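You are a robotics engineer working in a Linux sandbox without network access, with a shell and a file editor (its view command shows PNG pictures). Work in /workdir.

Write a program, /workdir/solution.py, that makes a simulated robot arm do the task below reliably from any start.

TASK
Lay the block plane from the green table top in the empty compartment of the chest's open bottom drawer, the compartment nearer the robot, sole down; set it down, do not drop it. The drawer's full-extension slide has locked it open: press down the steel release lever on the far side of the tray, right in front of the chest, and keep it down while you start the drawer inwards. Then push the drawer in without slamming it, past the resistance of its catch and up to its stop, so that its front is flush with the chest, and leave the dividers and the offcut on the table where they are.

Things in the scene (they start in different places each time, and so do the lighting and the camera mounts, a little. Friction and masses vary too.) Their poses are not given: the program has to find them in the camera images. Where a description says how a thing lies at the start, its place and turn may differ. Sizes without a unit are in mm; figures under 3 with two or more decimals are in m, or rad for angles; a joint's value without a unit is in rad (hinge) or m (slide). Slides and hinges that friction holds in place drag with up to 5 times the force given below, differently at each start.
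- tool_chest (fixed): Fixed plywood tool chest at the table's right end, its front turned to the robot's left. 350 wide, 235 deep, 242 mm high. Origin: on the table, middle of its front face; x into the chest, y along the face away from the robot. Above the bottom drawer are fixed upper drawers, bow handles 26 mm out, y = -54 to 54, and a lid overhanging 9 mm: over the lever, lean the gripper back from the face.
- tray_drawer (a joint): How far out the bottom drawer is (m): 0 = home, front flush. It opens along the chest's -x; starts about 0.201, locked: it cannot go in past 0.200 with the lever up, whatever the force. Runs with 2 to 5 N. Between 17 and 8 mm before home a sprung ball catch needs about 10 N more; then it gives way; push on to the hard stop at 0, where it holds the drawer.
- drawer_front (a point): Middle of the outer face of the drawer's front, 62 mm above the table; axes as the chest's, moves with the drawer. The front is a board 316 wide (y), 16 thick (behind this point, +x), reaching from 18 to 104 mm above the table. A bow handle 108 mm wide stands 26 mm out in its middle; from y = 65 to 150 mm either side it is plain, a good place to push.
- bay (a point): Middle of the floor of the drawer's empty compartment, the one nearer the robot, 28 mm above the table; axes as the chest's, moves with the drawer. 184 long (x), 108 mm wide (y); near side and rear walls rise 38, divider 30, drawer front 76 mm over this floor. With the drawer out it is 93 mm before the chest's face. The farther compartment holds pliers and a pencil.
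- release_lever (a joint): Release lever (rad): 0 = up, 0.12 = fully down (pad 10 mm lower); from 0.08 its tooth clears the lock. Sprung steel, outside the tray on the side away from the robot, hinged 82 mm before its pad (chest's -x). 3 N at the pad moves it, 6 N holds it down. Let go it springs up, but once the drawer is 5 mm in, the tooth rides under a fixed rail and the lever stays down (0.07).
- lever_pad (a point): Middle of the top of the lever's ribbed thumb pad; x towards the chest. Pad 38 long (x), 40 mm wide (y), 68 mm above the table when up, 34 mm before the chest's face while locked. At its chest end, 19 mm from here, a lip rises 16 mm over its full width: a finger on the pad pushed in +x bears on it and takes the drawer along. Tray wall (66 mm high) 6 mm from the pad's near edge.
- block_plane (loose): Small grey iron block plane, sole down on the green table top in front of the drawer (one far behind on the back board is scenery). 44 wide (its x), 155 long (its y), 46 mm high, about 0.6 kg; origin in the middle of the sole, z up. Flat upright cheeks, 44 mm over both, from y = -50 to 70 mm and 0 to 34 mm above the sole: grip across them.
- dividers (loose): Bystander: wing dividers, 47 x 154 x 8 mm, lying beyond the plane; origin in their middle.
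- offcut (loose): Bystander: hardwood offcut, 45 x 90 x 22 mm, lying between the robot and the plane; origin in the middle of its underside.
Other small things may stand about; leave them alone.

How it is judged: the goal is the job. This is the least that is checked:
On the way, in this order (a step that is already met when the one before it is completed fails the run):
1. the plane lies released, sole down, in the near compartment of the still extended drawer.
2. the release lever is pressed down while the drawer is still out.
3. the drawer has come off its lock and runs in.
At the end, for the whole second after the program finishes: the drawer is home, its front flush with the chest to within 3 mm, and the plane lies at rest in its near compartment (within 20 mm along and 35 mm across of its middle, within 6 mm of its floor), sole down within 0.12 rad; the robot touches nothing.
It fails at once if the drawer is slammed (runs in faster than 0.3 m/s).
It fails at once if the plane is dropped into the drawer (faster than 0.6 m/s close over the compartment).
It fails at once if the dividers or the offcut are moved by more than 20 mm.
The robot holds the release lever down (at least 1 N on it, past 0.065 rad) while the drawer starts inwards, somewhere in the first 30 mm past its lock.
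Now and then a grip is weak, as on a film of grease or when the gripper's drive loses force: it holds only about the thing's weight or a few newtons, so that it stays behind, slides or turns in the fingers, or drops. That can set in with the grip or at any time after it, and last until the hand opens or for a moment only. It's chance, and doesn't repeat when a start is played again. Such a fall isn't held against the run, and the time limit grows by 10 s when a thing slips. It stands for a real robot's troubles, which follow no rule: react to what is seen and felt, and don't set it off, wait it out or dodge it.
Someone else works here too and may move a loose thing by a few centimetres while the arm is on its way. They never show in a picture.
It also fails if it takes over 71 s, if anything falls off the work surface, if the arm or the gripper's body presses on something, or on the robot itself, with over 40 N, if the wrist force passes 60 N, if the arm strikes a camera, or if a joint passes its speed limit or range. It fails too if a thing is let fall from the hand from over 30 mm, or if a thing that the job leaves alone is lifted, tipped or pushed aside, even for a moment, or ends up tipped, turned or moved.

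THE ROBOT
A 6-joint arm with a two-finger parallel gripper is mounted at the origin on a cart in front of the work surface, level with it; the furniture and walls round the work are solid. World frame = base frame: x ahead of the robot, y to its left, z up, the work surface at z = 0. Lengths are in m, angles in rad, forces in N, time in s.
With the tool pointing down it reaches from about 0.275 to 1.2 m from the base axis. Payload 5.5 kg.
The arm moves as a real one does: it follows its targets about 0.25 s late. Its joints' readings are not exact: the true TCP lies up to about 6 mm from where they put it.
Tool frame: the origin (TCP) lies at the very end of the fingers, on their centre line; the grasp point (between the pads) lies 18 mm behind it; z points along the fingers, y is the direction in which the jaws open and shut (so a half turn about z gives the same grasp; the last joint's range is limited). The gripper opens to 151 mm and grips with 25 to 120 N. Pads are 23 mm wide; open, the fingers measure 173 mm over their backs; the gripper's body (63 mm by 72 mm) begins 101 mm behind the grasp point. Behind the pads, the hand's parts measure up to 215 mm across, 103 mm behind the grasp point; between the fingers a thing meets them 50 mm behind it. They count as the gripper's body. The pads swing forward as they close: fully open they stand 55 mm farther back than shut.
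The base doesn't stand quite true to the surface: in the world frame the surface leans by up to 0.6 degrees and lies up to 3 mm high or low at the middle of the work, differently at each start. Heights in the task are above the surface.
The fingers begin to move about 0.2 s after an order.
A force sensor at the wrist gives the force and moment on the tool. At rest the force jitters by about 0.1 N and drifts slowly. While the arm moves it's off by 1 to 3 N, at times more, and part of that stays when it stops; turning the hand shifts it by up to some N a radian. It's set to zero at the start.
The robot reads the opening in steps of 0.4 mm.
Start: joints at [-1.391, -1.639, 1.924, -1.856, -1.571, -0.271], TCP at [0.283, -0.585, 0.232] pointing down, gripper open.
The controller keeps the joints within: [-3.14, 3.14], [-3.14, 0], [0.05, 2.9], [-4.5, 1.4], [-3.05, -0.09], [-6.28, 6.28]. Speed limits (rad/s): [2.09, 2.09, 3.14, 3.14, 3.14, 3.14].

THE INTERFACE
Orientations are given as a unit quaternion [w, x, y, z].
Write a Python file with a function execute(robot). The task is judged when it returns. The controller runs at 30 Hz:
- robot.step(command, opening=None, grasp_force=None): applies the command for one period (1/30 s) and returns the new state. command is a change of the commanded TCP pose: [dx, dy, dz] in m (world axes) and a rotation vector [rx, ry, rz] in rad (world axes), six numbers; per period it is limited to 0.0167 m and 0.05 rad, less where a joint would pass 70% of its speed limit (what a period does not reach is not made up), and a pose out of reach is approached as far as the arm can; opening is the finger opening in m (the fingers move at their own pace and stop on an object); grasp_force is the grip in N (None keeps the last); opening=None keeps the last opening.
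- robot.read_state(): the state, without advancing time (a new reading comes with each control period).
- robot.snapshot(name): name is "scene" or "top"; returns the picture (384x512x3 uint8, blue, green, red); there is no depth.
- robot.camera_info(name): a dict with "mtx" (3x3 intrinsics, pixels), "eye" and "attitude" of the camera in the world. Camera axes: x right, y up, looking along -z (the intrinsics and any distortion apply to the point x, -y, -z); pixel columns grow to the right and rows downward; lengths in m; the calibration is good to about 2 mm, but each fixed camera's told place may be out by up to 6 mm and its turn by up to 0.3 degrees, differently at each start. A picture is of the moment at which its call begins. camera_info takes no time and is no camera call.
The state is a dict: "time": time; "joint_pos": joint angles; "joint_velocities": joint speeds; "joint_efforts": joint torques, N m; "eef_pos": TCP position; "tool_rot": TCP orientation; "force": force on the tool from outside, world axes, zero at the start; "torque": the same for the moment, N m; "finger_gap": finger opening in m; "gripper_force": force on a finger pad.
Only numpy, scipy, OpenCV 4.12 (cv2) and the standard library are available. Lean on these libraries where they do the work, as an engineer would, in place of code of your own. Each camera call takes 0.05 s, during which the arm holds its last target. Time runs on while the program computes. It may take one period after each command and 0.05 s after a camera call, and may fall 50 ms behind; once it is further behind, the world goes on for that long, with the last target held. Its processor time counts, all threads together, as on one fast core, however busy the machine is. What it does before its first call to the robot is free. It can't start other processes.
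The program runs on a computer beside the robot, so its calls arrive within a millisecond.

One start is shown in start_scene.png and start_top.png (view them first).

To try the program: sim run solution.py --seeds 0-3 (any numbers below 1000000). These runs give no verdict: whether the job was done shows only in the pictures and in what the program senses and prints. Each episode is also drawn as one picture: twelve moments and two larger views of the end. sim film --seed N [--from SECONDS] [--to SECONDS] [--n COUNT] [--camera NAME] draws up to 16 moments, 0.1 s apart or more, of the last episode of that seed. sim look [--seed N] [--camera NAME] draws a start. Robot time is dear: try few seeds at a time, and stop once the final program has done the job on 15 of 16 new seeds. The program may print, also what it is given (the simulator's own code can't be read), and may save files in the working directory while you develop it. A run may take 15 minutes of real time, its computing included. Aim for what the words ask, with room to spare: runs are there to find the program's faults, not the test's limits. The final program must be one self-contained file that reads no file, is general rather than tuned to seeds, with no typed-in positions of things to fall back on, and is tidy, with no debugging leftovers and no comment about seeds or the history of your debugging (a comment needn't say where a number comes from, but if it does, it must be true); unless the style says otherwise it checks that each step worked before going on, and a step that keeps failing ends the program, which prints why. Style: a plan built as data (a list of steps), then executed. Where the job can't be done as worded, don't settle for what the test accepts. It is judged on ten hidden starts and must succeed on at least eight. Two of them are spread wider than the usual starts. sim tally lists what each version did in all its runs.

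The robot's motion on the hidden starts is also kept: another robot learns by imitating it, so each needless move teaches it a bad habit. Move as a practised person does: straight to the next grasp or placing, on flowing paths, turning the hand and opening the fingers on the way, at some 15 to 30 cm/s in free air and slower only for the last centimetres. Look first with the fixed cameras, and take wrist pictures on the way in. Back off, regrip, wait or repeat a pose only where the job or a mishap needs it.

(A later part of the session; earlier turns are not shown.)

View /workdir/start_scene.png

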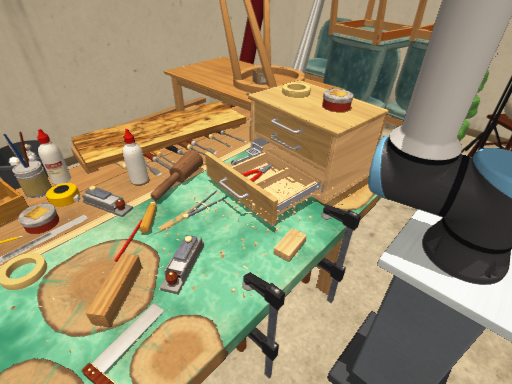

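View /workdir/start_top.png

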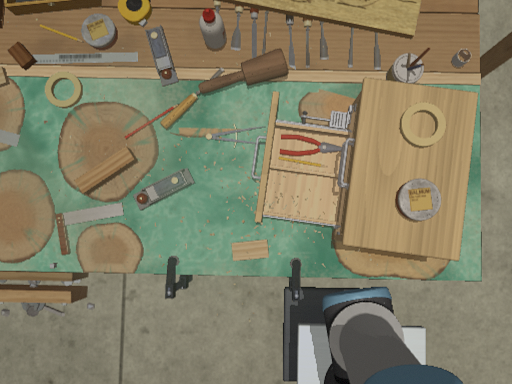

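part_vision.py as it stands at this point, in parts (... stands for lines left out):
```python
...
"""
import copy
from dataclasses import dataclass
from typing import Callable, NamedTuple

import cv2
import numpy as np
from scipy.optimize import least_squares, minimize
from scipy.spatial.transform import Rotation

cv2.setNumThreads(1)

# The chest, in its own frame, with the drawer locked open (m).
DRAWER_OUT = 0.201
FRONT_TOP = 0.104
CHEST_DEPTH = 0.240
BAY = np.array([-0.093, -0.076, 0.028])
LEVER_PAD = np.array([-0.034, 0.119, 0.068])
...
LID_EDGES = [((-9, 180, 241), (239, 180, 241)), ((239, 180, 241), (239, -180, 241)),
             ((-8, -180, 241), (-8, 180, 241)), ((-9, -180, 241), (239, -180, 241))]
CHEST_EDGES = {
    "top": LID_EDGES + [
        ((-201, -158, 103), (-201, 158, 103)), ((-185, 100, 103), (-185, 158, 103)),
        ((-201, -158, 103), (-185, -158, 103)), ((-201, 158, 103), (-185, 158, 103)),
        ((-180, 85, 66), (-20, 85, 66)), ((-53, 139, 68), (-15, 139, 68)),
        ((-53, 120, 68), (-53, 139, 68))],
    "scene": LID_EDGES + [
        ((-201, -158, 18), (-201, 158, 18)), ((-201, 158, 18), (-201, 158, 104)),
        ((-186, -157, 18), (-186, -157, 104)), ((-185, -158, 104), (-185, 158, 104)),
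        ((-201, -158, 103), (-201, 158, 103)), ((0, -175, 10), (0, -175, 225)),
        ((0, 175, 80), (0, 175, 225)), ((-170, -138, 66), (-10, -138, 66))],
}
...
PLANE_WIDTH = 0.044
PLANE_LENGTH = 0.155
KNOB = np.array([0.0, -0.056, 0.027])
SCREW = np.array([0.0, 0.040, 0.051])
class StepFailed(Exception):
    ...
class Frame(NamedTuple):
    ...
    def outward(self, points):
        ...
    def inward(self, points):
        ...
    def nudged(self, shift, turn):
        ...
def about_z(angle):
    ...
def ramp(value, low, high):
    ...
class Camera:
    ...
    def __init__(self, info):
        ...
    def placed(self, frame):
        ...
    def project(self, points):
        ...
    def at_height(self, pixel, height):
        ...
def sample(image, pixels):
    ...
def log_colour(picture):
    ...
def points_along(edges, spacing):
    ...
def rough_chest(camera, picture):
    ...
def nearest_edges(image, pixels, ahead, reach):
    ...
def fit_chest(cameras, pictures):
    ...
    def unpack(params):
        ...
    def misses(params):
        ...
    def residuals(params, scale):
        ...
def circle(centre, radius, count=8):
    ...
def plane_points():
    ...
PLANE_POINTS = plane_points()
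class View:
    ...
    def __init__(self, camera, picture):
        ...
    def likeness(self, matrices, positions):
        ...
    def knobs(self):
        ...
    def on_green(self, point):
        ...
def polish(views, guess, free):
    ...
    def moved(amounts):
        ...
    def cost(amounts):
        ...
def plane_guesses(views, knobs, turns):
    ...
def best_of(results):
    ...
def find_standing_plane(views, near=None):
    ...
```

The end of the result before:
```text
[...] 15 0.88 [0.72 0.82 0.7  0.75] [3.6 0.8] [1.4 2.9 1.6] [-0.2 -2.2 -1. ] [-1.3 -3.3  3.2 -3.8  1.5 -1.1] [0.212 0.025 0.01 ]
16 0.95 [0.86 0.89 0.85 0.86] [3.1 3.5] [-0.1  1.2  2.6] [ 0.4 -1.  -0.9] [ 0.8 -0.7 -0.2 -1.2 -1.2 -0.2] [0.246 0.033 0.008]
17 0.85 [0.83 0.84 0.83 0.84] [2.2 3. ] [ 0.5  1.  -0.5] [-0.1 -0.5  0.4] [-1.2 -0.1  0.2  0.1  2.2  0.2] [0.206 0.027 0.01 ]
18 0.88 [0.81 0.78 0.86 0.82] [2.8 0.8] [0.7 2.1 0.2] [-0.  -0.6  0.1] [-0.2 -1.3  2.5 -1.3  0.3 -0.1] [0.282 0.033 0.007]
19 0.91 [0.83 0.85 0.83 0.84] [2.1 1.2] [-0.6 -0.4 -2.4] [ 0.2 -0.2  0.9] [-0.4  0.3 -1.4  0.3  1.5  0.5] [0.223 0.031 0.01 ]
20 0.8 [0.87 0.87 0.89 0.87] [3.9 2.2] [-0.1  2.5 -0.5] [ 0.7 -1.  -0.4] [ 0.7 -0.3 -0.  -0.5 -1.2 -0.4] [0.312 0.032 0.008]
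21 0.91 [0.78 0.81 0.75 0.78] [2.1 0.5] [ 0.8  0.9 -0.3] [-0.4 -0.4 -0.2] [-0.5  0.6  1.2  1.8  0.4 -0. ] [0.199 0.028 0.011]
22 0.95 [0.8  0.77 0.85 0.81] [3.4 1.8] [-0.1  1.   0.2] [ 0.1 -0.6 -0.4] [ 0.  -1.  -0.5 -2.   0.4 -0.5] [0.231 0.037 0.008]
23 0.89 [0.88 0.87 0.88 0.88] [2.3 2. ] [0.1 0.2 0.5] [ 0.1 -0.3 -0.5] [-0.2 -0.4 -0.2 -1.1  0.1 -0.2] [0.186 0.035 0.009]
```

```bash
cd /workdir; cat > part_arm.py <<'E'


# ---------------------------------------------------------------- moving the arm
# A hand pose is [x, y, z, yaw, pitch, roll] in the chest's frame. With all angles zero the
# hand points down and its jaws open along y; a negative pitch leans it back from the chest.

PERIOD = 1 / 30
TRAVEL_SPEED = 0.28
ACCELERATION = 0.7
METRIC = np.array([1, 1, 1, 0.25, 0.25, 0.25])
POINTING_DOWN = Rotation.from_rotvec([np.pi, 0, 0])


class Via(NamedTuple):
    """A pose on a path, the speed on the way to it and the length its corner is rounded over."""
    pose: np.ndarray
    speed: float = TRAVEL_SPEED
    blend: float = 0.1


def hand(position, yaw=0.0, lean=0.0):
    return np.array([*position, yaw, -lean, 0.0])


def timed_path(start, start_speed, vias):
    """Times and poses along the vias, with rounded corners and limited acceleration."""
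    corners = np.array([start] + [via.pose for via in vias]) * METRIC
    legs = np.diff(corners, axis=0)
    lengths = np.maximum(np.linalg.norm(legs, axis=1), 1e-9)
    blends = [0] + [via.blend for via in vias[:-1]] + [0]
    share = [1 / max(length, blends[i] + blends[i + 1]) for i, length in enumerate(lengths)]
    u = np.linspace(0, 1, 60)[1:, None]
    points, limits = [corners[0]], [start_speed]
    for i, via in enumerate(vias):
        corner = corners[i + 1]
        entry = corner - legs[i] * blends[i + 1] * share[i]
        points += list(points[-1] + u * (entry - points[-1]))
        if i + 1 < len(vias):
            leave = corner + legs[i + 1] * blends[i + 1] * share[i + 1]
            points += list((1 - u) ** 2 * entry + 2 * u * (1 - u) * corner + u ** 2 * leave)
        limits += [via.speed] * (len(points) - len(limits))
    distinct = np.r_[True, np.linalg.norm(np.diff(points, axis=0), axis=1) > 1e-8]
    points, speed = np.array(points)[distinct], np.array(limits)[distinct]
    if len(points) < 3:
        return np.array([0, PERIOD]), np.array([start, vias[-1].pose])
    gaps = np.linalg.norm(np.diff(points, axis=0), axis=1)
    headings = np.diff(points, axis=0) / gaps[:, None]
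    curvature = 2 * np.linalg.norm(np.diff(headings, axis=0), axis=1) / (gaps[1:] + gaps[:-1])
    speed[1:-1] = np.minimum(speed[1:-1], np.sqrt(1.5 * ACCELERATION / (curvature + 1e-9)))
    braking = start_speed ** 2 - 3 * ACCELERATION * np.r_[0, np.cumsum(gaps)]
    speed = np.maximum(speed, np.sqrt(np.maximum(braking, 0)))
    speed[-1] = 0
    for i, gap in enumerate(gaps):
        speed[i + 1] = min(speed[i + 1], np.sqrt(speed[i] ** 2 + 2 * ACCELERATION * gap))
    for i, gap in reversed(list(enumerate(gaps))):
        speed[i] = min(speed[i], np.sqrt(speed[i + 1] ** 2 + 2 * ACCELERATION * gap))
    return np.r_[0, np.cumsum(2 * gaps / (speed[1:] + speed[:-1]))], points / METRIC


class Arm:
    """Commands and readings of the robot, in the chest's frame."""

    def __init__(self, robot, chest):
        self.robot, self.chest = robot, chest
        self.state = robot.read_state()
        self.target = self.pose
        self.speed = 0.0
        self.opening = self.grip_force = None

    @property
    def time(self):
        return self.robot.read_state()["time"]

    @property
    def frame(self):
        tool = Rotation.from_quat(self.state["tool_rot"], scalar_first=True)
        return Frame(self.chest.rot.inv() * tool * POINTING_DOWN,
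                     self.chest.inward(self.state["eef_pos"]))

    @property
    def pose(self):
        rot, pos = self.frame
        return np.r_[pos, rot.as_euler("ZYX")]

    @property
    def force(self):
        return self.chest.rot.apply(self.state["force"], inverse=True)

    @property
    def gap(self):
        return self.state["finger_gap"]

    def command(self, pose):
        old, new = Rotation.from_euler("ZYX", [self.target[3:], pose[3:]])
        change = self.chest.rot.apply([pose[:3] - self.target[:3], (new * old.inv()).as_rotvec()])
        self.state = self.robot.step(change.ravel(), self.opening, self.grip_force)
        self.target = pose

    def follow(self, vias, until=lambda: False):
        """Move along the vias; returns True if `until` cut the move short."""
        times, poses = timed_path(self.target, self.speed, vias)
        path = make_interp_spline(times, poses, k=1)
        clock, now = 0.0, self.time
        began = now
        while clock < times[-1]:
            clock = min(self.time - began + PERIOD, clock + 1.25 * PERIOD, times[-1])
            self.speed = np.linalg.norm(path(clock, 1) * METRIC) if clock < times[-1] else 0.0
            self.command(path(clock))
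            if until():
                return True
        return False

    def hold(self, seconds, until=lambda: False):
        """Keep the target for at most so long; returns True if `until` came true."""
        self.speed = 0.0
        for _ in range(round(seconds / PERIOD)):
            self.command(self.target)
            if until():
                return True
        return False

    def arrived(self, within=0.002):
        return np.linalg.norm(self.frame.pos - self.target[:3]) < within
E
sed -i 's/^from scipy.optimize/from scipy.interpolate import make_interp_spline\nfrom scipy.optimize/' part_vision.py
cat > part_log.py <<'E'

_execute = execute
def execute(robot):
    import pickle, traceback
    L={'st':[],'pic':[],'info':{n:robot.camera_info(n) for n in('top','scene')}}
    class R:
        def step(s,c,o=None,g=None):
            st=robot.step(c,o,g);L['st'].append((np.array(c),o,st));return st
        def snapshot(s,n):
            st=robot.read_state();p=robot.snapshot(n);L['pic'].append((n,st,p));return p
        def __getattr__(s,n): return getattr(robot,n)
    oi=Arm.__init__
    def ni(s,r,c): L['chest']=(c.rot.as_quat(),c.pos);oi(s,r,c)
    Arm.__init__=ni
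    try: _execute(R())
    except Exception: traceback.print_exc();print(traceback.format_exc())
    finally:
        Arm.__init__=oi
        R().snapshot('top');R().snapshot('scene')
        name='/workdir/logs/g_%.6f.pkl'%L['info']['top']['eye'][0]
        pickle.dump(L,open(name,'wb'));print(name)
E
mkdir -p logs; cat > run.sh <<'E'
#!/bin/bash
# run.sh program seeds
sim run $1 --seeds $2 > log.txt
python3 - <<'P'
import re,os
t=open('log.txt').read()
for b in re.split(r'(?m)^(?=seed \d+:)',t):
    m=re.match(r'seed (\d+):.*?(/workdir/logs/\S+)',b,re.S)
    if m: os.rename(m[2],f'logs/s{m[1]}.pkl')
print(re.sub(r' */workdir/logs/\S+\n','',t).replace(' (forces smoothed over 0.04 s; joint_speed as a share of its limit)',''))
P
E
chmod +x run.sh
cat > part_x.py <<'E'
def execute(robot):
    N=('top','scene');P={n:robot.snapshot(n) for n in N}
    ch,C,q=fit_chest({n:Camera(robot.camera_info(n)) for n in N},P)
    sc,p=find_standing_plane([View(C[n],P[n]) for n in N]);a=Arm(robot,ch)
    def snap(l): print(l,round(a.time,2),a.pose.round(4),a.force.round(1),a.gap);[robot.snapshot(n) for n in N]
    yaw=(p.rot.as_rotvec()[2])%np.pi-np.pi/2;s=a.pose;a.opening=.075;a.grip_force=80
    g=p.pos+[0,0,.009];k=(s[0]-.3)/(s[0]-g[0]);k2=(s[0])/(s[0]-g[0])
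    def mid(k): m=s+k*(hand(g,yaw)-s);m[2]=.33;return m
    a.follow([Via(mid(k)),Via(mid(k2)),Via(hand(g+[0,0,.12],yaw))]);snap('above')
    a.follow([Via(hand(g,yaw),.1)]);a.hold(.5);snap('down');a.opening=0.03;a.hold(1.2);snap('grip')
    a.follow([Via(hand(g+[0,0,.135],yaw),blend=.02),Via(hand([*BAY[:2],.14]))]);a.hold(.5);snap('over')
    f=a.force[2];a.follow([Via(hand([*BAY[:2],.055]),.1,0.001),Via(hand([*BAY[:2],.02]),.015)],lambda:a.force[2]-f>8)
    a.hold(.4);snap('set');a.opening=.062;a.hold(.7)
    L=np.radians(20)
    a.follow([Via(hand([*BAY[:2],.12]))]);a.opening=0
    pad=LEVER_PAD+[-.003,.002,0]
    a.follow([Via(hand(pad+[-.015,0,.05],0,L)),Via(hand(pad+[0,0,.015],0,L))]);a.hold(.5);snap('pad');f=a.force
    a.follow([Via(hand(pad-[0,0,.02],0,L),.008)],lambda:a.force[2]-f[2]>9);a.hold(.5);snap('pressed')
    a.follow([Via(a.target+[.022,0,0,0,0,0],.015)],lambda:np.linalg.norm(a.force)>35);a.hold(.5);snap('started')
    a.follow([Via(hand([-.05,.115,.135],0,L),blend=.03),Via(hand([-.25,.108,.135],0,L),blend=.03),Via(hand([-.24,.108,.07],0,L),blend=.02),Via(hand([-.215,.108,.07],0,L))]);a.hold(.4);snap('front')
    a.follow([Via(hand([-.19,.108,.07],0,L),.04,.001),Via(hand([-.045,.108,.07],0,L),.12,.001),Via(hand([.005,.108,.07],0,L),.01)],lambda:a.force[0]<-30);a.hold(.5);snap('home')
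    a.follow([Via(hand([-.08,.108,.1],0,L))]);a.hold(.3)
E
cat part_vision.py part_arm.py part_x.py part_log.py > x.py; ./run.sh x.py 0
cat > plot.py <<'E'
import sys,pickle,numpy as np,cv2
from scipy.spatial.transform import Rotation as R
def load(s):
    L=pickle.load(open(f'logs/s{s}.pkl','rb'));r=R.from_quat(L['chest'][0]);S=[x[2] for x in L['st']]
    g=lambda k:np.array([x[k] for x in S])
    p=r.inv().apply(g('eef_pos')-L['chest'][1]);c=p[0]+r.inv().apply(np.cumsum([x[0][:3] for x in L['st']],0))
    return L,g('time'),p,c,r.inv().apply(g('force')),R.from_quat(g('tool_rot'),scalar_first=True).inv().apply(g('torque')),g('finger_gap'),g('gripper_force')
if __name__=='__main__':
    L,t,p,c,f,m,gap,gf=load(sys.argv[1]);np.set_printoptions(linewidth=200,suppress=True)
    a,b,k=map(float,sys.argv[2:5])
    for i in np.where((t>=a)&(t<=b))[0][::int(k)]: print('%.2f'%t[i],(p[i]*1e3).round(1),((c[i]-p[i])*1e3).round(1),f[i].round(1),m[i].round(2),'%.1f %.0f'%(gap[i]*1e3,gf[i]))
E
```

```text
seed 0: ran (32.19 s, 0.36 s of it while the program computed)
  peaks: {'wrist_N': 56.66, 'joint_speed': 0.33}
  printed:
    above 4.42 [-2.7630e-01 -7.0100e-02  1.4310e-01  1.2333e+00  3.0000e-04 -3.0000e-04] [-0.4 -2.2 -1. ] 0.07498400000000001
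    down 6.39 [-2.9720e-01 -6.9200e-02  9.4000e-03  1.2485e+00  1.0000e-04 -1.0000e-04] [ 0.3 -1.  -0. ] 0.07498400000000001
    grip 7.69 [-2.9750e-01 -6.8400e-02  9.7000e-03  1.2486e+00 -1.2000e-03  9.0000e-04] [ 0.1 -1.3  9.7] 0.04004
    over 10.66 [-0.0933 -0.0766  0.1394  0.0021  0.     -0.0013] [ 0.5  1.1 -6.6] 0.04004
    set 13.43 [-0.0929 -0.0736  0.0368  0.0001 -0.0003  0.0043] [  0.5 -13.3  51.2] 0.04004
    pad 16.69 [-3.720e-02  1.207e-01  8.340e-02  0.000e+00 -3.486e-01 -1.000e-04] [ 0.1  0.5 -0.5] -0.0
    pressed 19.93 [-0.0365  0.1217  0.0641 -0.0004 -0.3504  0.0017] [  1.5 -13.6  31. ] 0.0
    started 20.76 [-3.390e-02  1.217e-01  6.410e-02 -2.000e-04 -3.497e-01  1.800e-03] [ -3.3 -14.3  31.9] 0.0
    front 23.12 [-2.158e-01  1.080e-01  7.040e-02 -0.000e+00 -3.491e-01 -1.000e-04] [ 0.4  0.6 -0.1] -0.0
    home 29.69 [-7.700e-03  1.078e-01  6.960e-02  2.000e-03 -3.419e-01  1.000e-04] [-51.9 -11.8  16.7] 0.0
seed 0 drawn, picture: /workdir/pics/film_27_0.png
1 run
```

View /workdir/pics/film_27_0.png

```bash
cd /workdir; python3 plot.py 0 0 6 8; python3 plot.py 0 6.4 10.5 3; python3 plot.py 0 12.6 14.4 2;  python3 plot.py 0 18.2 21 3; python3 plot.py 0 23.4 29.8 4; python3 - <<'E'
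import pickle,cv2,numpy as np
L=pickle.load(open('logs/s0.pkl','rb'))
S=[cv2.resize(p[40:290,150:400],None,fx=2,fy=2,interpolation=2) for n,s,p in L['pic'][2:] if n=='scene']
T=[cv2.resize(p[60:310,170:420],None,fx=2,fy=2,interpolation=2) for n,s,p in L['pic'][2:] if n=='top']
A=[S[i] for i in(0,2,3,4,5,7,8,9)]+[T[i] for i in (0,3,5,9)]
cv2.imwrite('a.png',np.vstack([np.hstack(A[i*4:i*4+4]) for i in range(3)]))
E
```

View /workdir/a.png

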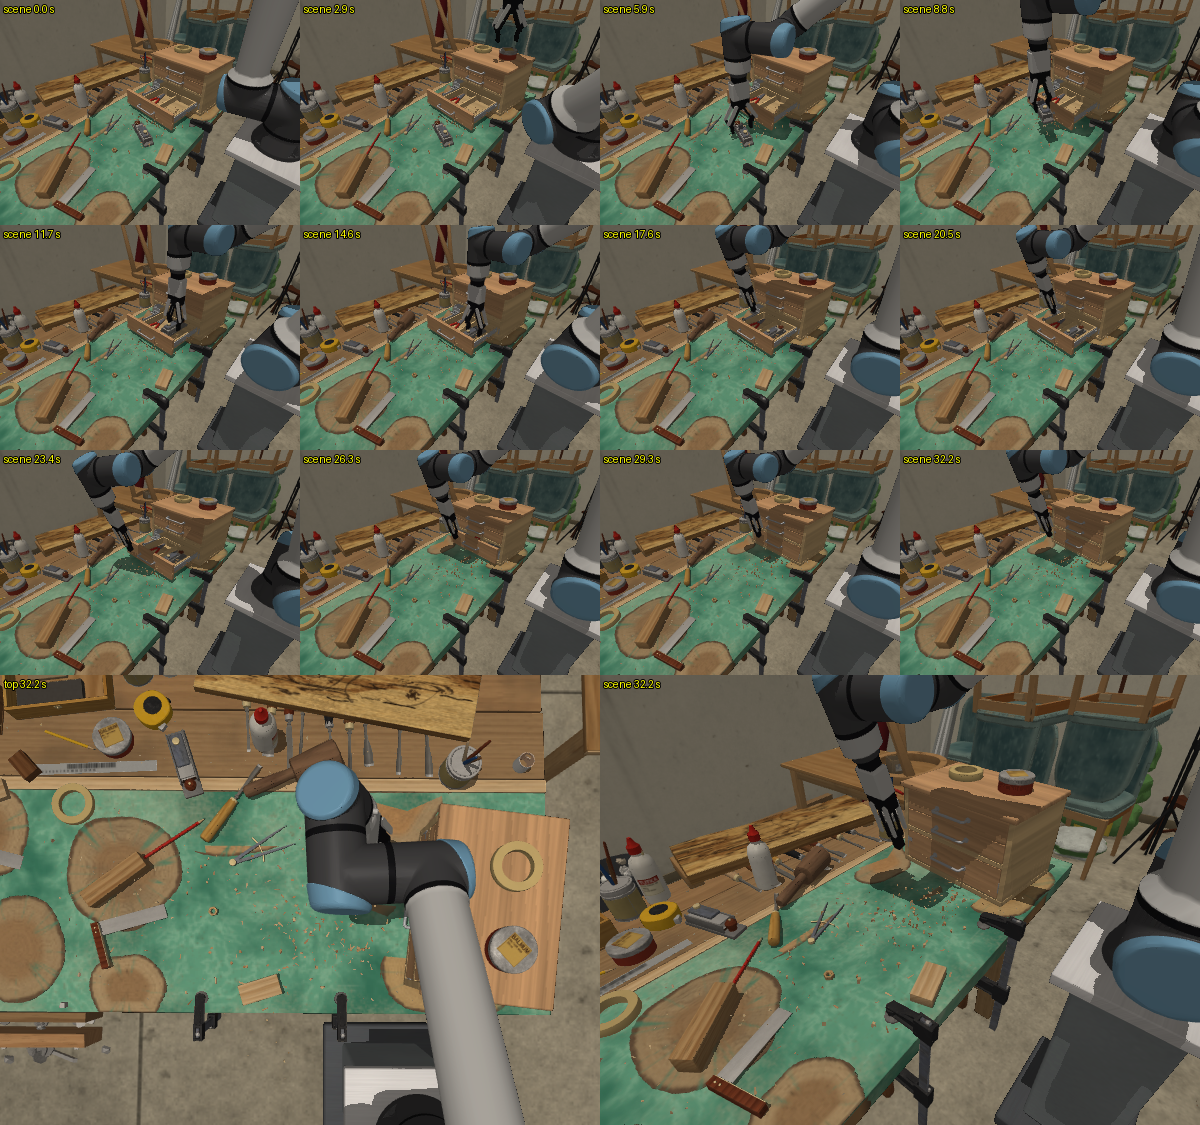

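```text
0.49 [ 611.9 -151.7  234.3] [-1.2  0.1  0.4] [-0.  -0.  -0.1] [ 0.01  0.01 -0.01] 150.7 0
0.76 [ 606.6 -151.2  235.9] [-24.3   2.2   7.5] [ 2.  -1.5  0.5] [-0.1   0.12  0.  ] 140.9 0
1.02 [ 571.  -147.7  247.1] [-55.3   4.8  16.8] [-0.5  1.8 -0.2] [-0.09  0.1   0.  ] 96.5 0
1.29 [ 508.  -141.4  266.9] [-62.4   4.8  18.4] [ 0.9 -1.6 -0.2] [-0.02  0.02  0.01] 75.0 0
1.56 [ 438.9 -134.8  288.1] [-63.4   4.6  18.4] [-0.8 -1.5  0.5] [-0.02  0.    0.  ] 75.0 0
1.82 [ 368.6 -128.1  308.2] [-64.6   4.4  13.8] [-0.3 -0.4  0.3] [-0.02  0.   -0.  ] 75.0 0
2.09 [ 296.9 -121.4  322.4] [-65.6   4.3   7. ] [-0.3 -0.3  0.2] [-0.02 -0.   -0.  ] 75.0 0
2.36 [ 224.2 -114.6  328.8] [-65.9   4.1   1.2] [-0.3 -1.3 -0.2] [-0.03  0.   -0.01] 75.0 0
2.62 [ 151.2 -107.9  329.9] [-66.1   4.   -0.2] [ 0.6 -0.   0. ] [-0.03  0.    0.  ] 75.0 0
2.89 [  78.5 -101.2  328.1] [-65.5   3.9  -9.3] [ 1.9 -0.4  1.4] [-0.01 -0.   -0.01] 75.0 0
3.16 [  7.4 -94.6 314.7] [-62.2   3.5 -23.5] [ 0.3 -1.5 -0.4] [-0.01 -0.02  0.  ] 75.0 0
3.42 [-59.1 -88.5 285.9] [-57.4   3.  -34.7] [ 0.2 -1.9  1.5] [-0.02 -0.01 -0.01] 75.0 0
3.69 [-121.3  -82.9  247.3] [-56.2   2.9 -37.3] [ 1.5 -0.9  0.7] [-0.04  0.   -0.01] 75.0 0
3.96 [-182.5  -77.4  206.5] [-55.9   2.9 -37.8] [-1.  -1.6 -0.7] [-0.03 -0.01 -0.01] 75.0 0
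4.22 [-242.5  -72.2  166.2] [-44.3   2.1 -30.1] [ 1.4 -0.5  0.4] [ 0.06 -0.02 -0.01] 75.0 0
4.59 [-290.3  -69.5  133.6] [-6.9  0.3 -6.3] [-0.3 -0.5 -1.1] [ 0.06 -0.03 -0.02] 75.0 0
4.86 [-296.4  -69.   122.7] [ -0.8  -0.2 -19.8] [ 0.7 -0.4  0.3] [-0.02 -0.01 -0.  ] 75.0 0
5.12 [-297.2  -68.9   99.7] [ -0.   -0.2 -23.5] [ 0.6 -2.7 -0.7] [-0.04  0.   -0.  ] 75.0 0
5.39 [-297.3  -68.9   73.5] [  0.1  -0.2 -24. ] [-0.5 -1.7 -0.7] [-0.03 -0.   -0.01] 75.0 0
5.66 [-297.3  -68.9   46.9] [  0.1  -0.2 -24.1] [-0.2 -0.8  0.5] [-0.03  0.   -0.01] 75.0 0
5.92 [-297.2  -69.    21.3] [  0.   -0.1 -12.3] [ 0.2 -0.3  0.8] [-0.03  0.01 -0.02] 75.0 0
6.53 [-297.2  -69.1    9.1] [-0.   0.  -0.1] [ 0.3 -1.1 -0. ] [-0.03  0.   -0.  ] 75.0 0
6.62 [-297.2  -69.1    9.1] [-0.   0.  -0.1] [ 0.2 -1.1  0.1] [-0.03 -0.   -0.01] 75.0 0
6.72 [-297.2  -69.1    9. ] [-0. -0. -0.] [ 0.2 -0.8 -0. ] [-0.01  0.01 -0.  ] 71.3 0
6.83 [-297.2  -69.1    9. ] [-0.  0. -0.] [ 0.1 -0.9 -0.1] [-0.02 -0.    0.  ] 55.3 0
6.92 [-297.3  -68.8    9.3] [ 0.1 -0.3 -0.3] [ 0.1 -2.1 24.6] [-0.52 -0.24 -0.03] 40.8 67
7.03 [-297.5  -68.4    9.7] [ 0.3 -0.8 -0.7] [ 0.2 -1.4  9.6] [-0.32 -0.2   0.01] 40.0 82
7.12 [-297.5  -68.4    9.7] [ 0.3 -0.8 -0.7] [ 0.3 -1.5  9.7] [-0.32 -0.2   0.01] 40.0 82
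7.22 [-297.5  -68.4    9.7] [ 0.3 -0.8 -0.7] [ 0.2 -1.5  9.8] [-0.32 -0.19  0.01] 40.0 82
7.33 [-297.5  -68.4    9.7] [ 0.3 -0.8 -0.7] [ 0.1 -1.4  9.7] [-0.32 -0.19  0.01] 40.0 82
7.42 [-297.5  -68.4    9.7] [ 0.3 -0.8 -0.7] [ 0.2 -1.5  9.6] [-0.32 -0.2   0.01] 40.0 82
7.53 [-297.5  -68.4    9.7] [ 0.3 -0.8 -0.7] [ 0.2 -1.4  9.7] [-0.31 -0.2   0.02] 40.0 82
7.62 [-297.5  -68.4    9.7] [ 0.3 -0.8 -0.7] [ 0.2 -1.5  9.6] [-0.32 -0.2   0.01] 40.0 82
7.83 [-297.5  -68.4    9.7] [ 0.3 -0.8  0.2] [ 0.2 -1.4  9.7] [-0.31 -0.2   0.02] 40.0 82
7.92 [-297.4  -68.5    9.8] [ 0.2 -0.6  5.5] [-1.   0.4  1.5] [ 0.28  0.43 -0.01] 40.0 82
8.03 [-296.9  -69.7   10.7] [-0.3  0.6 17.4] [ 0.3 -1.4 -8.7] [-0.1  -0.07 -0.  ] 40.0 83
8.12 [-296.8  -70.    16.2] [-0.4  0.8 31.7] [ 0.3 -1.8 -7.8] [-0.03  0.01 -0.01] 40.0 83
8.22 [-296.8  -69.9   27.3] [-0.4  0.7 47. ] [-0.4 -1.6 -7.6] [-0.04  0.01 -0.01] 40.0 83
8.32 [-297.   -69.6   44.5] [-0.2  0.4 57.3] [ 2.3 -0.7 -7.3] [-0.04  0.01 -0.  ] 40.0 83
8.43 [-297.2  -69.    66.6] [ 0.  -0.1 57. ] [ 0.9 -1.3 -6.1] [-0.03  0.02 -0.01] 40.0 83
8.53 [-297.4  -68.6   89.9] [ 2.3 -0.6 47.7] [-1.7 -1.4 -7.1] [ 0.01  0.02 -0.01] 40.0 83
8.62 [-296.8  -68.5  110.6] [ 8.2 -1.  33. ] [ 1.8 -0.6 -6.5] [ 0.09 -0.02 -0.01] 40.0 83
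8.72 [-294.1  -68.7  125.8] [16.4 -1.1 17.9] [-0.9  0.4 -4.1] [ 0.16 -0.05 -0.01] 40.0 83
8.82 [-288.2  -69.2  134.7] [24.9 -1.1  8.7] [-1.2 -1.  -7.6] [ 0.17 -0.07 -0.01] 40.0 83
8.93 [-278.7  -69.7  139.1] [30.7 -1.1  3.9] [-0.1 -2.  -5.4] [ 0.13 -0.05 -0.01] 40.0 83
9.03 [-266.5  -70.2  141.1] [33.8 -1.1  1.7] [ 0.1 -0.8 -4.8] [ 0.05 -0.02 -0.  ] 40.0 83
9.12 [-252.6  -70.7  141.8] [35.3 -1.1  0.6] [ 0.3 -0.1 -5.6] [ 0.03  0.   -0.01] 40.0 83
9.22 [-238.   -71.2  142. ] [36.  -1.1  0.1] [ 0.1 -1.  -8.5] [ 0.01  0.02 -0.  ] 40.0 83
9.32 [-223.   -71.7  142. ] [36.3 -1.1 -0.1] [-0.3  0.6 -6.8] [ 0.01  0.02 -0.  ] 40.0 83
9.43 [-207.9  -72.2  141.8] [36.5 -1.2 -0.2] [-0.9  0.2 -4.5] [0.   0.03 0.01] 40.0 83
9.53 [-192.6  -72.7  141.5] [36.5 -1.2 -0.3] [-0.7 -0.4 -7.5] [0.02 0.04 0.  ] 40.0 83
9.62 [-177.3  -73.2  141.2] [36.6 -1.2 -0.3] [-0.2  2.6 -5.9] [ 0.02  0.04 -0.  ] 40.0 83
9.72 [-162.   -73.7  140.9] [36.6 -1.2 -0.3] [-0.1 -0.5 -8.2] [0.03 0.05 0.01] 40.0 83
9.82 [-146.8  -74.2  140.6] [35.1 -1.1 -0.2] [-0.5  1.3 -7.1] [ 0.02  0.06 -0.01] 40.0 83
9.93 [-131.9  -74.8  140.3] [30.3 -1.  -0.1] [-0.4 -0.1 -8.2] [0.01 0.14 0.01] 40.0 83
10.03 [-118.8  -75.3  140. ] [23.  -0.6  0. ] [-1.4  0.2 -8.8] [0.01 0.2  0.01] 40.0 83
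10.12 [-108.4  -75.7  139.8] [15.1 -0.3  0.2] [ 0.4  0.9 -8. ] [ 0.03  0.25 -0.  ] 40.0 83
10.22 [-101.3  -76.1  139.6] [8.3 0.1 0.4] [ 0.1 -0.9 -6.4] [0.05 0.22 0.01] 40.0 83
10.32 [-97.1 -76.3 139.5] [4.1 0.3 0.5] [ 0.8  1.3 -6.9] [0.05 0.16 0.01] 40.0 83
10.43 [-95.  -76.5 139.4] [2.  0.5 0.6] [ 0.3  0.9 -6.7] [ 0.06  0.1  -0.01] 40.0 83
12.62 [-93.  -76.6  43.4] [ 0.   0.6 -3.1] [ 0.2  0.7 -6.7] [ 0.06  0.04 -0.  ] 40.0 83
12.69 [-93.  -76.6  42.4] [ 0.   0.6 -3.1] [ 0.4  0.6 -6.8] [ 0.06  0.04 -0.01] 40.0 83
12.76 [-93.  -76.6  41.4] [ 0.   0.6 -3.1] [ 0.2  0.6 -6.5] [0.06 0.03 0.  ] 40.0 83
12.82 [-93.  -76.6  40.4] [ 0.   0.6 -3.1] [ 0.2  0.8 -6.8] [0.05 0.05 0.01] 40.0 83
12.89 [-93.  -76.6  39.4] [ 0.   0.6 -3.1] [ 0.4  0.6 -6.8] [0.06 0.04 0.  ] 40.0 83
12.96 [-93.  -76.6  38.4] [ 0.   0.6 -3.1] [ 0.4  1.  -6.3] [0.06 0.04 0.  ] 40.0 83
13.03 [-93.  -76.6  37.4] [ 0.   0.6 -3.1] [ 1.3 -1.9  3.3] [-0.78  0.15  0.01] 40.0 84
13.09 [-93.  -75.8  37.1] [-0.  -0.2 -2.9] [ 0.1 -5.4 20. ] [-2.3   0.01 -0.02] 40.0 86
13.16 [-93. -75.  37.] [-0.  -1.  -2.7] [ 0.4 -8.5 33.1] [-3.84  0.04 -0.01] 40.0 87
13.22 [-92.9 -74.4  36.9] [-0.1 -1.6 -2.6] [  0.6 -10.9  41.1] [-4.85  0.08 -0.02] 40.0 88
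13.29 [-92.9 -74.   36.9] [-0.1 -2.  -2.6] [  0.6 -12.   45.8] [-5.51  0.1  -0.02] 40.0 89
13.36 [-92.9 -73.8  36.8] [-0.1 -2.2 -2.6] [  0.6 -12.8  49.2] [-5.91  0.12 -0.03] 40.0 89
13.43 [-92.9 -73.6  36.8] [-0.1 -2.4 -2.6] [  0.5 -13.3  51.2] [-6.14  0.12 -0.02] 40.0 90
13.59 [-92.9 -73.5  36.8] [-0.1 -2.5 -2.5] [  0.6 -13.8  52.9] [-6.38  0.13 -0.03] 40.0 90
13.66 [-92.9 -73.4  36.8] [-0.1 -2.6 -2.5] [  0.7 -13.9  53.3] [-6.43  0.14 -0.04] 40.0 90
13.72 [-92.9 -73.4  36.8] [-0.1 -2.6 -2.5] [  0.7 -14.2  53.5] [-6.44  0.15 -0.03] 40.0 90
13.79 [-93.  -74.9  35.4] [-0.  -1.1 -1.1] [ 1.4 -0.2 -0. ] [-0.07  0.02 -0.01] 49.1 0
13.86 [-93.  -75.8  34.5] [ 0.  -0.2 -0.2] [ 0.3  0.2 -0. ] [-0.    0.03  0.01] 59.7 0
13.93 [-93.  -76.   34.3] [ 0.  -0.  -0.1] [0.3 0.7 0.2] [ 0.04  0.03 -0.01] 61.9 0
13.99 [-93.  -76.   34.3] [-0. -0. -0.] [0.2 0.6 0.3] [ 0.04  0.03 -0.  ] 61.9 0
14.06 [-93.  -76.   34.3] [-0.  0. -0.] [0.1 0.7 0.1] [ 0.03  0.04 -0.  ] 61.9 0
14.12 [-93.  -76.   34.3] [-0.  0. -0.] [0.1 0.7 0.1] [0.04 0.02 0.  ] 61.9 0
14.19 [-93.  -76.   34.3] [-0.  0. -0.] [0.2 0.7 0.2] [ 0.05  0.03 -0.  ] 61.9 0
14.26 [-93.  -76.   34.3] [-0.  -0.   0.8] [0.2 0.7 0.1] [0.04 0.03 0.  ] 61.9 0
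14.32 [-93.  -76.   34.3] [-0.   0.   3.5] [ 0.   0.8 -0. ] [ 0.05  0.03 -0.  ] 61.9 0
14.39 [-93.  -76.1  34.7] [-0.   0.1  9.3] [ 0.4  0.9 -0.3] [ 0.05  0.02 -0.01] 61.9 0
18.23 [-37.  121.   74.1] [ 0.   0.  -1.9] [ 0.8  0.6 -0.4] [ 0.04 -1.06  0.01] 0.0 0
18.32 [-37.  121.1  73.4] [-0.  -0.1 -2.1] [ 0.5 -0.3  3.3] [-0.46 -0.57 -0.01] 0.0 2
18.43 [-36.9 121.1  72.7] [-0.1 -0.1 -2.1] [ 1.6 -0.9  3.8] [-0.54 -0.11 -0.01] 0.0 2
18.52 [-36.8 121.1  71.9] [-0.2 -0.1 -2.2] [ 2.7 -0.9  4. ] [-0.6   0.3  -0.02] 0.0 2
18.62 [-36.7 121.1  71.2] [-0.3 -0.1 -2.2] [ 3.2 -1.2  4. ] [-0.66  0.71 -0.02] 0.0 2
18.73 [-36.6 121.2  70.4] [-0.4 -0.2 -2.3] [ 4.1 -1.2  4.7] [-0.73  1.04 -0.02] 0.0 3
18.82 [-36.6 121.2  69.6] [-0.4 -0.2 -2.3] [ 3.6 -1.4  4.9] [-0.76  1.03 -0.02] 0.0 3
18.93 [-36.6 121.2  68.8] [-0.4 -0.2 -2.3] [ 4.2 -1.1  5.1] [-0.8   1.06 -0.02] 0.0 3
19.02 [-36.6 121.2  68. ] [-0.4 -0.2 -2.3] [ 4.4 -1.5  5.2] [-0.84  1.09 -0.02] 0.0 3
19.12 [-36.6 121.2  67.2] [-0.4 -0.2 -2.3] [ 4.5 -1.6  5.8] [-0.88  1.1  -0.02] 0.0 3
19.23 [-36.6 121.2  66.4] [-0.4 -0.2 -2.3] [ 4.  -1.9  6.2] [-0.93  1.13 -0.04] 0.0 3
19.32 [-36.6 121.2  65.7] [-0.4 -0.2 -2.3] [ 4.3 -1.7  5.8] [-0.97  1.17 -0.04] 0.0 3
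19.43 [-36.6 121.3  65. ] [-0.4 -0.3 -2.4] [ 3.4 -3.5 11.2] [-1.64  1.61 -0.06] 0.0 6
19.52 [-36.6 121.5  64.6] [-0.4 -0.5 -2. ] [ 2.7 -7.8 20.3] [-3.45  2.35 -0.12] 0.0 10
19.62 [-36.5 121.6  64.3] [-0.5 -0.6 -1.8] [  1.7 -10.9  26. ] [-4.66  2.85 -0.15] 0.0 13
19.73 [-36.5 121.6  64.2] [-0.5 -0.6 -1.7] [  1.6 -12.6  29. ] [-5.31  3.1  -0.18] 0.0 15
19.82 [-36.5 121.7  64.2] [-0.5 -0.7 -1.6] [  1.5 -13.4  30.2] [-5.6   3.22 -0.18] 0.0 15
19.93 [-36.5 121.7  64.1] [-0.5 -0.7 -1.6] [  1.5 -13.6  31. ] [-5.75  3.29 -0.19] 0.0 16
20.12 [-36.5 121.7  64.1] [ 0.6 -0.7 -1.6] [  1.1 -13.9  31.4] [-5.85  3.22 -0.19] 0.0 16
20.23 [-36.3 121.7  64.1] [ 1.9 -0.7 -1.6] [ -2.2 -14.3  31.8] [-5.94  2.02 -0.19] 0.0 16
20.32 [-35.8 121.7  64.1] [ 1.9 -0.7 -1.6] [ -3.7 -14.3  32. ] [-6.06  1.52 -0.2 ] 0.0 16
20.43 [-34.9 121.7  64.1] [ 1.  -0.7 -1.6] [ -3.3 -14.4  32. ] [-6.05  1.61 -0.21] 0.0 16
20.52 [-34.4 121.7  64.1] [ 0.5 -0.7 -1.6] [ -3.1 -14.4  32.1] [-6.04  1.6  -0.19] 0.0 16
20.62 [-34.1 121.7  64.1] [ 0.2 -0.7 -1.6] [ -3.3 -14.3  31.9] [-6.05  1.6  -0.2 ] 0.0 16
20.73 [-33.9 121.7  64.1] [ 0.1 -0.7 -1.6] [ -3.4 -14.4  31.8] [-6.04  1.59 -0.2 ] 0.0 16
20.93 [-33.8 121.7  64.1] [-0.4 -0.8 -0. ] [ -3.3 -14.4  31.9] [-6.04  1.58 -0.2 ] 0.0 16
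23.43 [-214.2  108.    70. ] [ 6.1 -0.  -0. ] [-0.2  0.8 -0.1] [ 0.04 -1.1   0.01] 0.0 0
23.56 [-211.1  108.    70. ] [ 8.3 -0.  -0. ] [-0.1  1.4 -0.4] [ 0.05 -1.1   0.01] 0.0 0
23.69 [-207.1  108.    70. ] [ 9.6 -0.  -0. ] [-4.5 -1.3 -0.2] [-0.21 -2.94  0.02] 0.0 3
23.82 [-202.1  108.    70. ] [ 9.9 -0.  -0. ] [-4.8  1.2  0.1] [-0.24 -2.86  0.02] 0.0 2
23.96 [-196.8  108.    70. ] [11.1  0.   0. ] [-4.3  0.9 -0.3] [-0.29 -2.77  0.03] 0.0 2
24.09 [-190.7  108.    70. ] [19.7  0.   0. ] [-6.  -1.  -0.4] [-0.46 -3.12  0.03] 0.0 3
24.23 [-180.6  108.    70. ] [25.6  0.   0. ] [-5.3 -0.3  0.7] [-0.74 -3.07  0.03] 0.0 3
24.36 [-167.   108.    69.9] [28.   0.   0.1] [-5.1 -3.1  1. ] [-1.04 -2.94  0.04] 0.0 3
24.49 [-151.9  107.9   69.9] [28.9  0.1  0.1] [-4.  -3.1  0.9] [-1.31 -2.85  0.06] 0.0 3
24.62 [-136.2  107.9   69.9] [29.2  0.1  0.1] [-5.4 -2.8  1.9] [-1.52 -2.78  0.05] 0.0 3
24.76 [-120.3  107.9   69.8] [29.3  0.1  0.2] [-4.4 -4.3  0.6] [-1.64 -2.77  0.06] 0.0 3
24.89 [-104.4  107.8   69.8] [29.3  0.2  0.2] [-5.5 -3.8  1.1] [-1.84 -2.74  0.07] 0.0 3
25.02 [-88.4 107.8  69.7] [29.3  0.2  0.3] [-4.6 -3.9  0.6] [-1.97 -2.72  0.06] 0.0 3
25.16 [-72.4 107.7  69.7] [26.8  0.3  0.3] [-3.5 -4.4  1.8] [-1.94 -2.73  0.07] 0.0 3
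25.29 [-57.9 107.7  69.7] [15.4  0.3  0.3] [-2.9 -3.   0.4] [-1.56 -2.36  0.06] 0.0 2
25.43 [-49.  107.6  69.7] [7.8 0.4 0.3] [-3.3 -3.  -0.5] [-1.4  -2.42  0.05] 0.0 2
25.56 [-44.5 107.6  69.7] [4.6 0.4 0.3] [-3.9 -2.5 -0.4] [-1.31 -2.56  0.05] 0.0 2
25.69 [-42.  107.6  69.7] [3.4 0.4 0.3] [-3.9 -3.2  0.1] [-1.28 -2.61  0.05] 0.0 2
25.82 [-40.2 107.6  69.7] [3.  0.4 0.3] [-3.9 -2.7 -0.1] [-1.29 -2.64  0.05] 0.0 2
25.96 [-38.7 107.6  69.7] [2.9 0.4 0.3] [-3.9 -2.6  0.2] [-1.29 -2.64  0.06] 0.0 2
26.09 [-37.3 107.5  69.7] [2.8 0.5 0.3] [-3.9 -2.6  0.2] [-1.31 -2.64  0.05] 0.0 2
26.23 [-36.  107.5  69.7] [2.8 0.5 0.3] [-3.9 -2.9 -0. ] [-1.33 -2.63  0.05] 0.0 2
26.36 [-34.7 107.5  69.7] [2.8 0.5 0.3] [-3.6 -2.7 -0.1] [-1.35 -2.63  0.05] 0.0 2
26.49 [-33.3 107.5  69.7] [2.8 0.5 0.3] [-4.2 -2.7  0.3] [-1.37 -2.63  0.04] 0.0 2
26.62 [-32.  107.5  69.7] [2.8 0.5 0.3] [-4.2 -3.1  0.1] [-1.39 -2.63  0.05] 0.0 2
26.76 [-30.7 107.5  69.7] [2.8 0.5 0.3] [-3.7 -2.9 -0.3] [-1.4  -2.62  0.06] 0.0 2
26.89 [-29.3 107.5  69.7] [2.8 0.5 0.3] [-4.4 -3.  -0.1] [-1.42 -2.62  0.05] 0.0 2
27.02 [-28.  107.5  69.7] [2.8 0.5 0.3] [-3.8 -2.8  0. ] [-1.43 -2.63  0.05] 0.0 2
27.16 [-26.7 107.5  69.6] [2.8 0.5 0.4] [-7.7 -3.5  1. ] [-1.67 -3.9   0.06] 0.0 4
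27.29 [-25.8 107.5  69.6] [3.2 0.5 0.4] [-10.   -4.    1.4] [-1.94 -4.51  0.07] 0.0 5
27.43 [-24.4 107.5  69.6] [3.2 0.5 0.4] [-9.1 -4.1  1.6] [-1.88 -4.22  0.07] 0.0 5
27.56 [-23.  107.5  69.6] [3.1 0.5 0.4] [-8.2 -3.9  1.2] [-1.82 -3.95  0.06] 0.0 4
27.69 [-21.6 107.5  69.6] [3.1 0.5 0.4] [-7.4 -3.8  0.8] [-1.79 -3.7   0.06] 0.0 4
27.82 [-20.2 107.5  69.6] [3.  0.5 0.4] [-6.8 -3.7  1.1] [-1.75 -3.46  0.07] 0.0 4
27.96 [-18.8 107.5  69.6] [2.9 0.5 0.4] [-5.9 -3.5  0.6] [-1.71 -3.25  0.06] 0.0 3
28.09 [-17.4 107.5  69.6] [2.9 0.5 0.4] [-5.5 -3.2  0.5] [-1.66 -3.02  0.06] 0.0 3
28.23 [-16.  107.5  69.6] [2.8 0.5 0.4] [-4.9 -3.7  0.4] [-1.62 -2.8   0.06] 0.0 2
28.36 [-14.7 107.5  69.6] [2.8 0.5 0.4] [-4.2 -3.4  0.4] [-1.58 -2.57  0.06] 0.0 2
28.49 [-13.3 107.5  69.6] [2.7 0.5 0.4] [-3.2 -2.8 -0.4] [-1.41 -2.41  0.06] 0.0 2
28.62 [-11.9 107.5  69.7] [2.7 0.5 0.3] [-2.8 -2.3 -0.8] [-1.23 -2.24  0.05] 0.0 2
28.76 [-10.5 107.6  69.7] [2.6 0.4 0.3] [-2.3 -1.8 -0.9] [-0.92 -2.08  0.04] 0.0 1
28.89 [ -9.2 107.6  69.7] [2.6 0.4 0.3] [-4.6 -1.5 -0.7] [-0.89 -3.    0.04] 0.0 3
29.02 [ -8.7 107.7  69.7] [3.5 0.3 0.3] [-17.8  -4.2   4.4] [-1.96 -7.    0.07] 0.0 9
29.16 [ -8.4 107.7  69.6] [4.5 0.3 0.4] [-29.7  -6.6   9. ] [ -3.04 -10.92   0.09] 0.0 15
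29.29 [ -8.  107.8  69.6] [4.5 0.2 0.4] [-41.6  -9.7  13.4] [ -4.11 -14.74   0.11] 0.0 21
29.43 [ -7.8 107.8  69.6] [4.3 0.2 0.4] [-48.4 -11.2  15.8] [ -4.7  -16.87   0.13] 0.0 24
29.56 [ -7.8 107.8  69.6] [4.2 0.2 0.4] [-51.1 -11.8  16.4] [ -4.89 -17.71   0.13] 0.0 26
29.69 [ -7.7 107.8  69.6] [4.2 0.2 0.4] [-51.9 -11.8  16.7] [ -4.96 -18.03   0.13] 0.0 26
```

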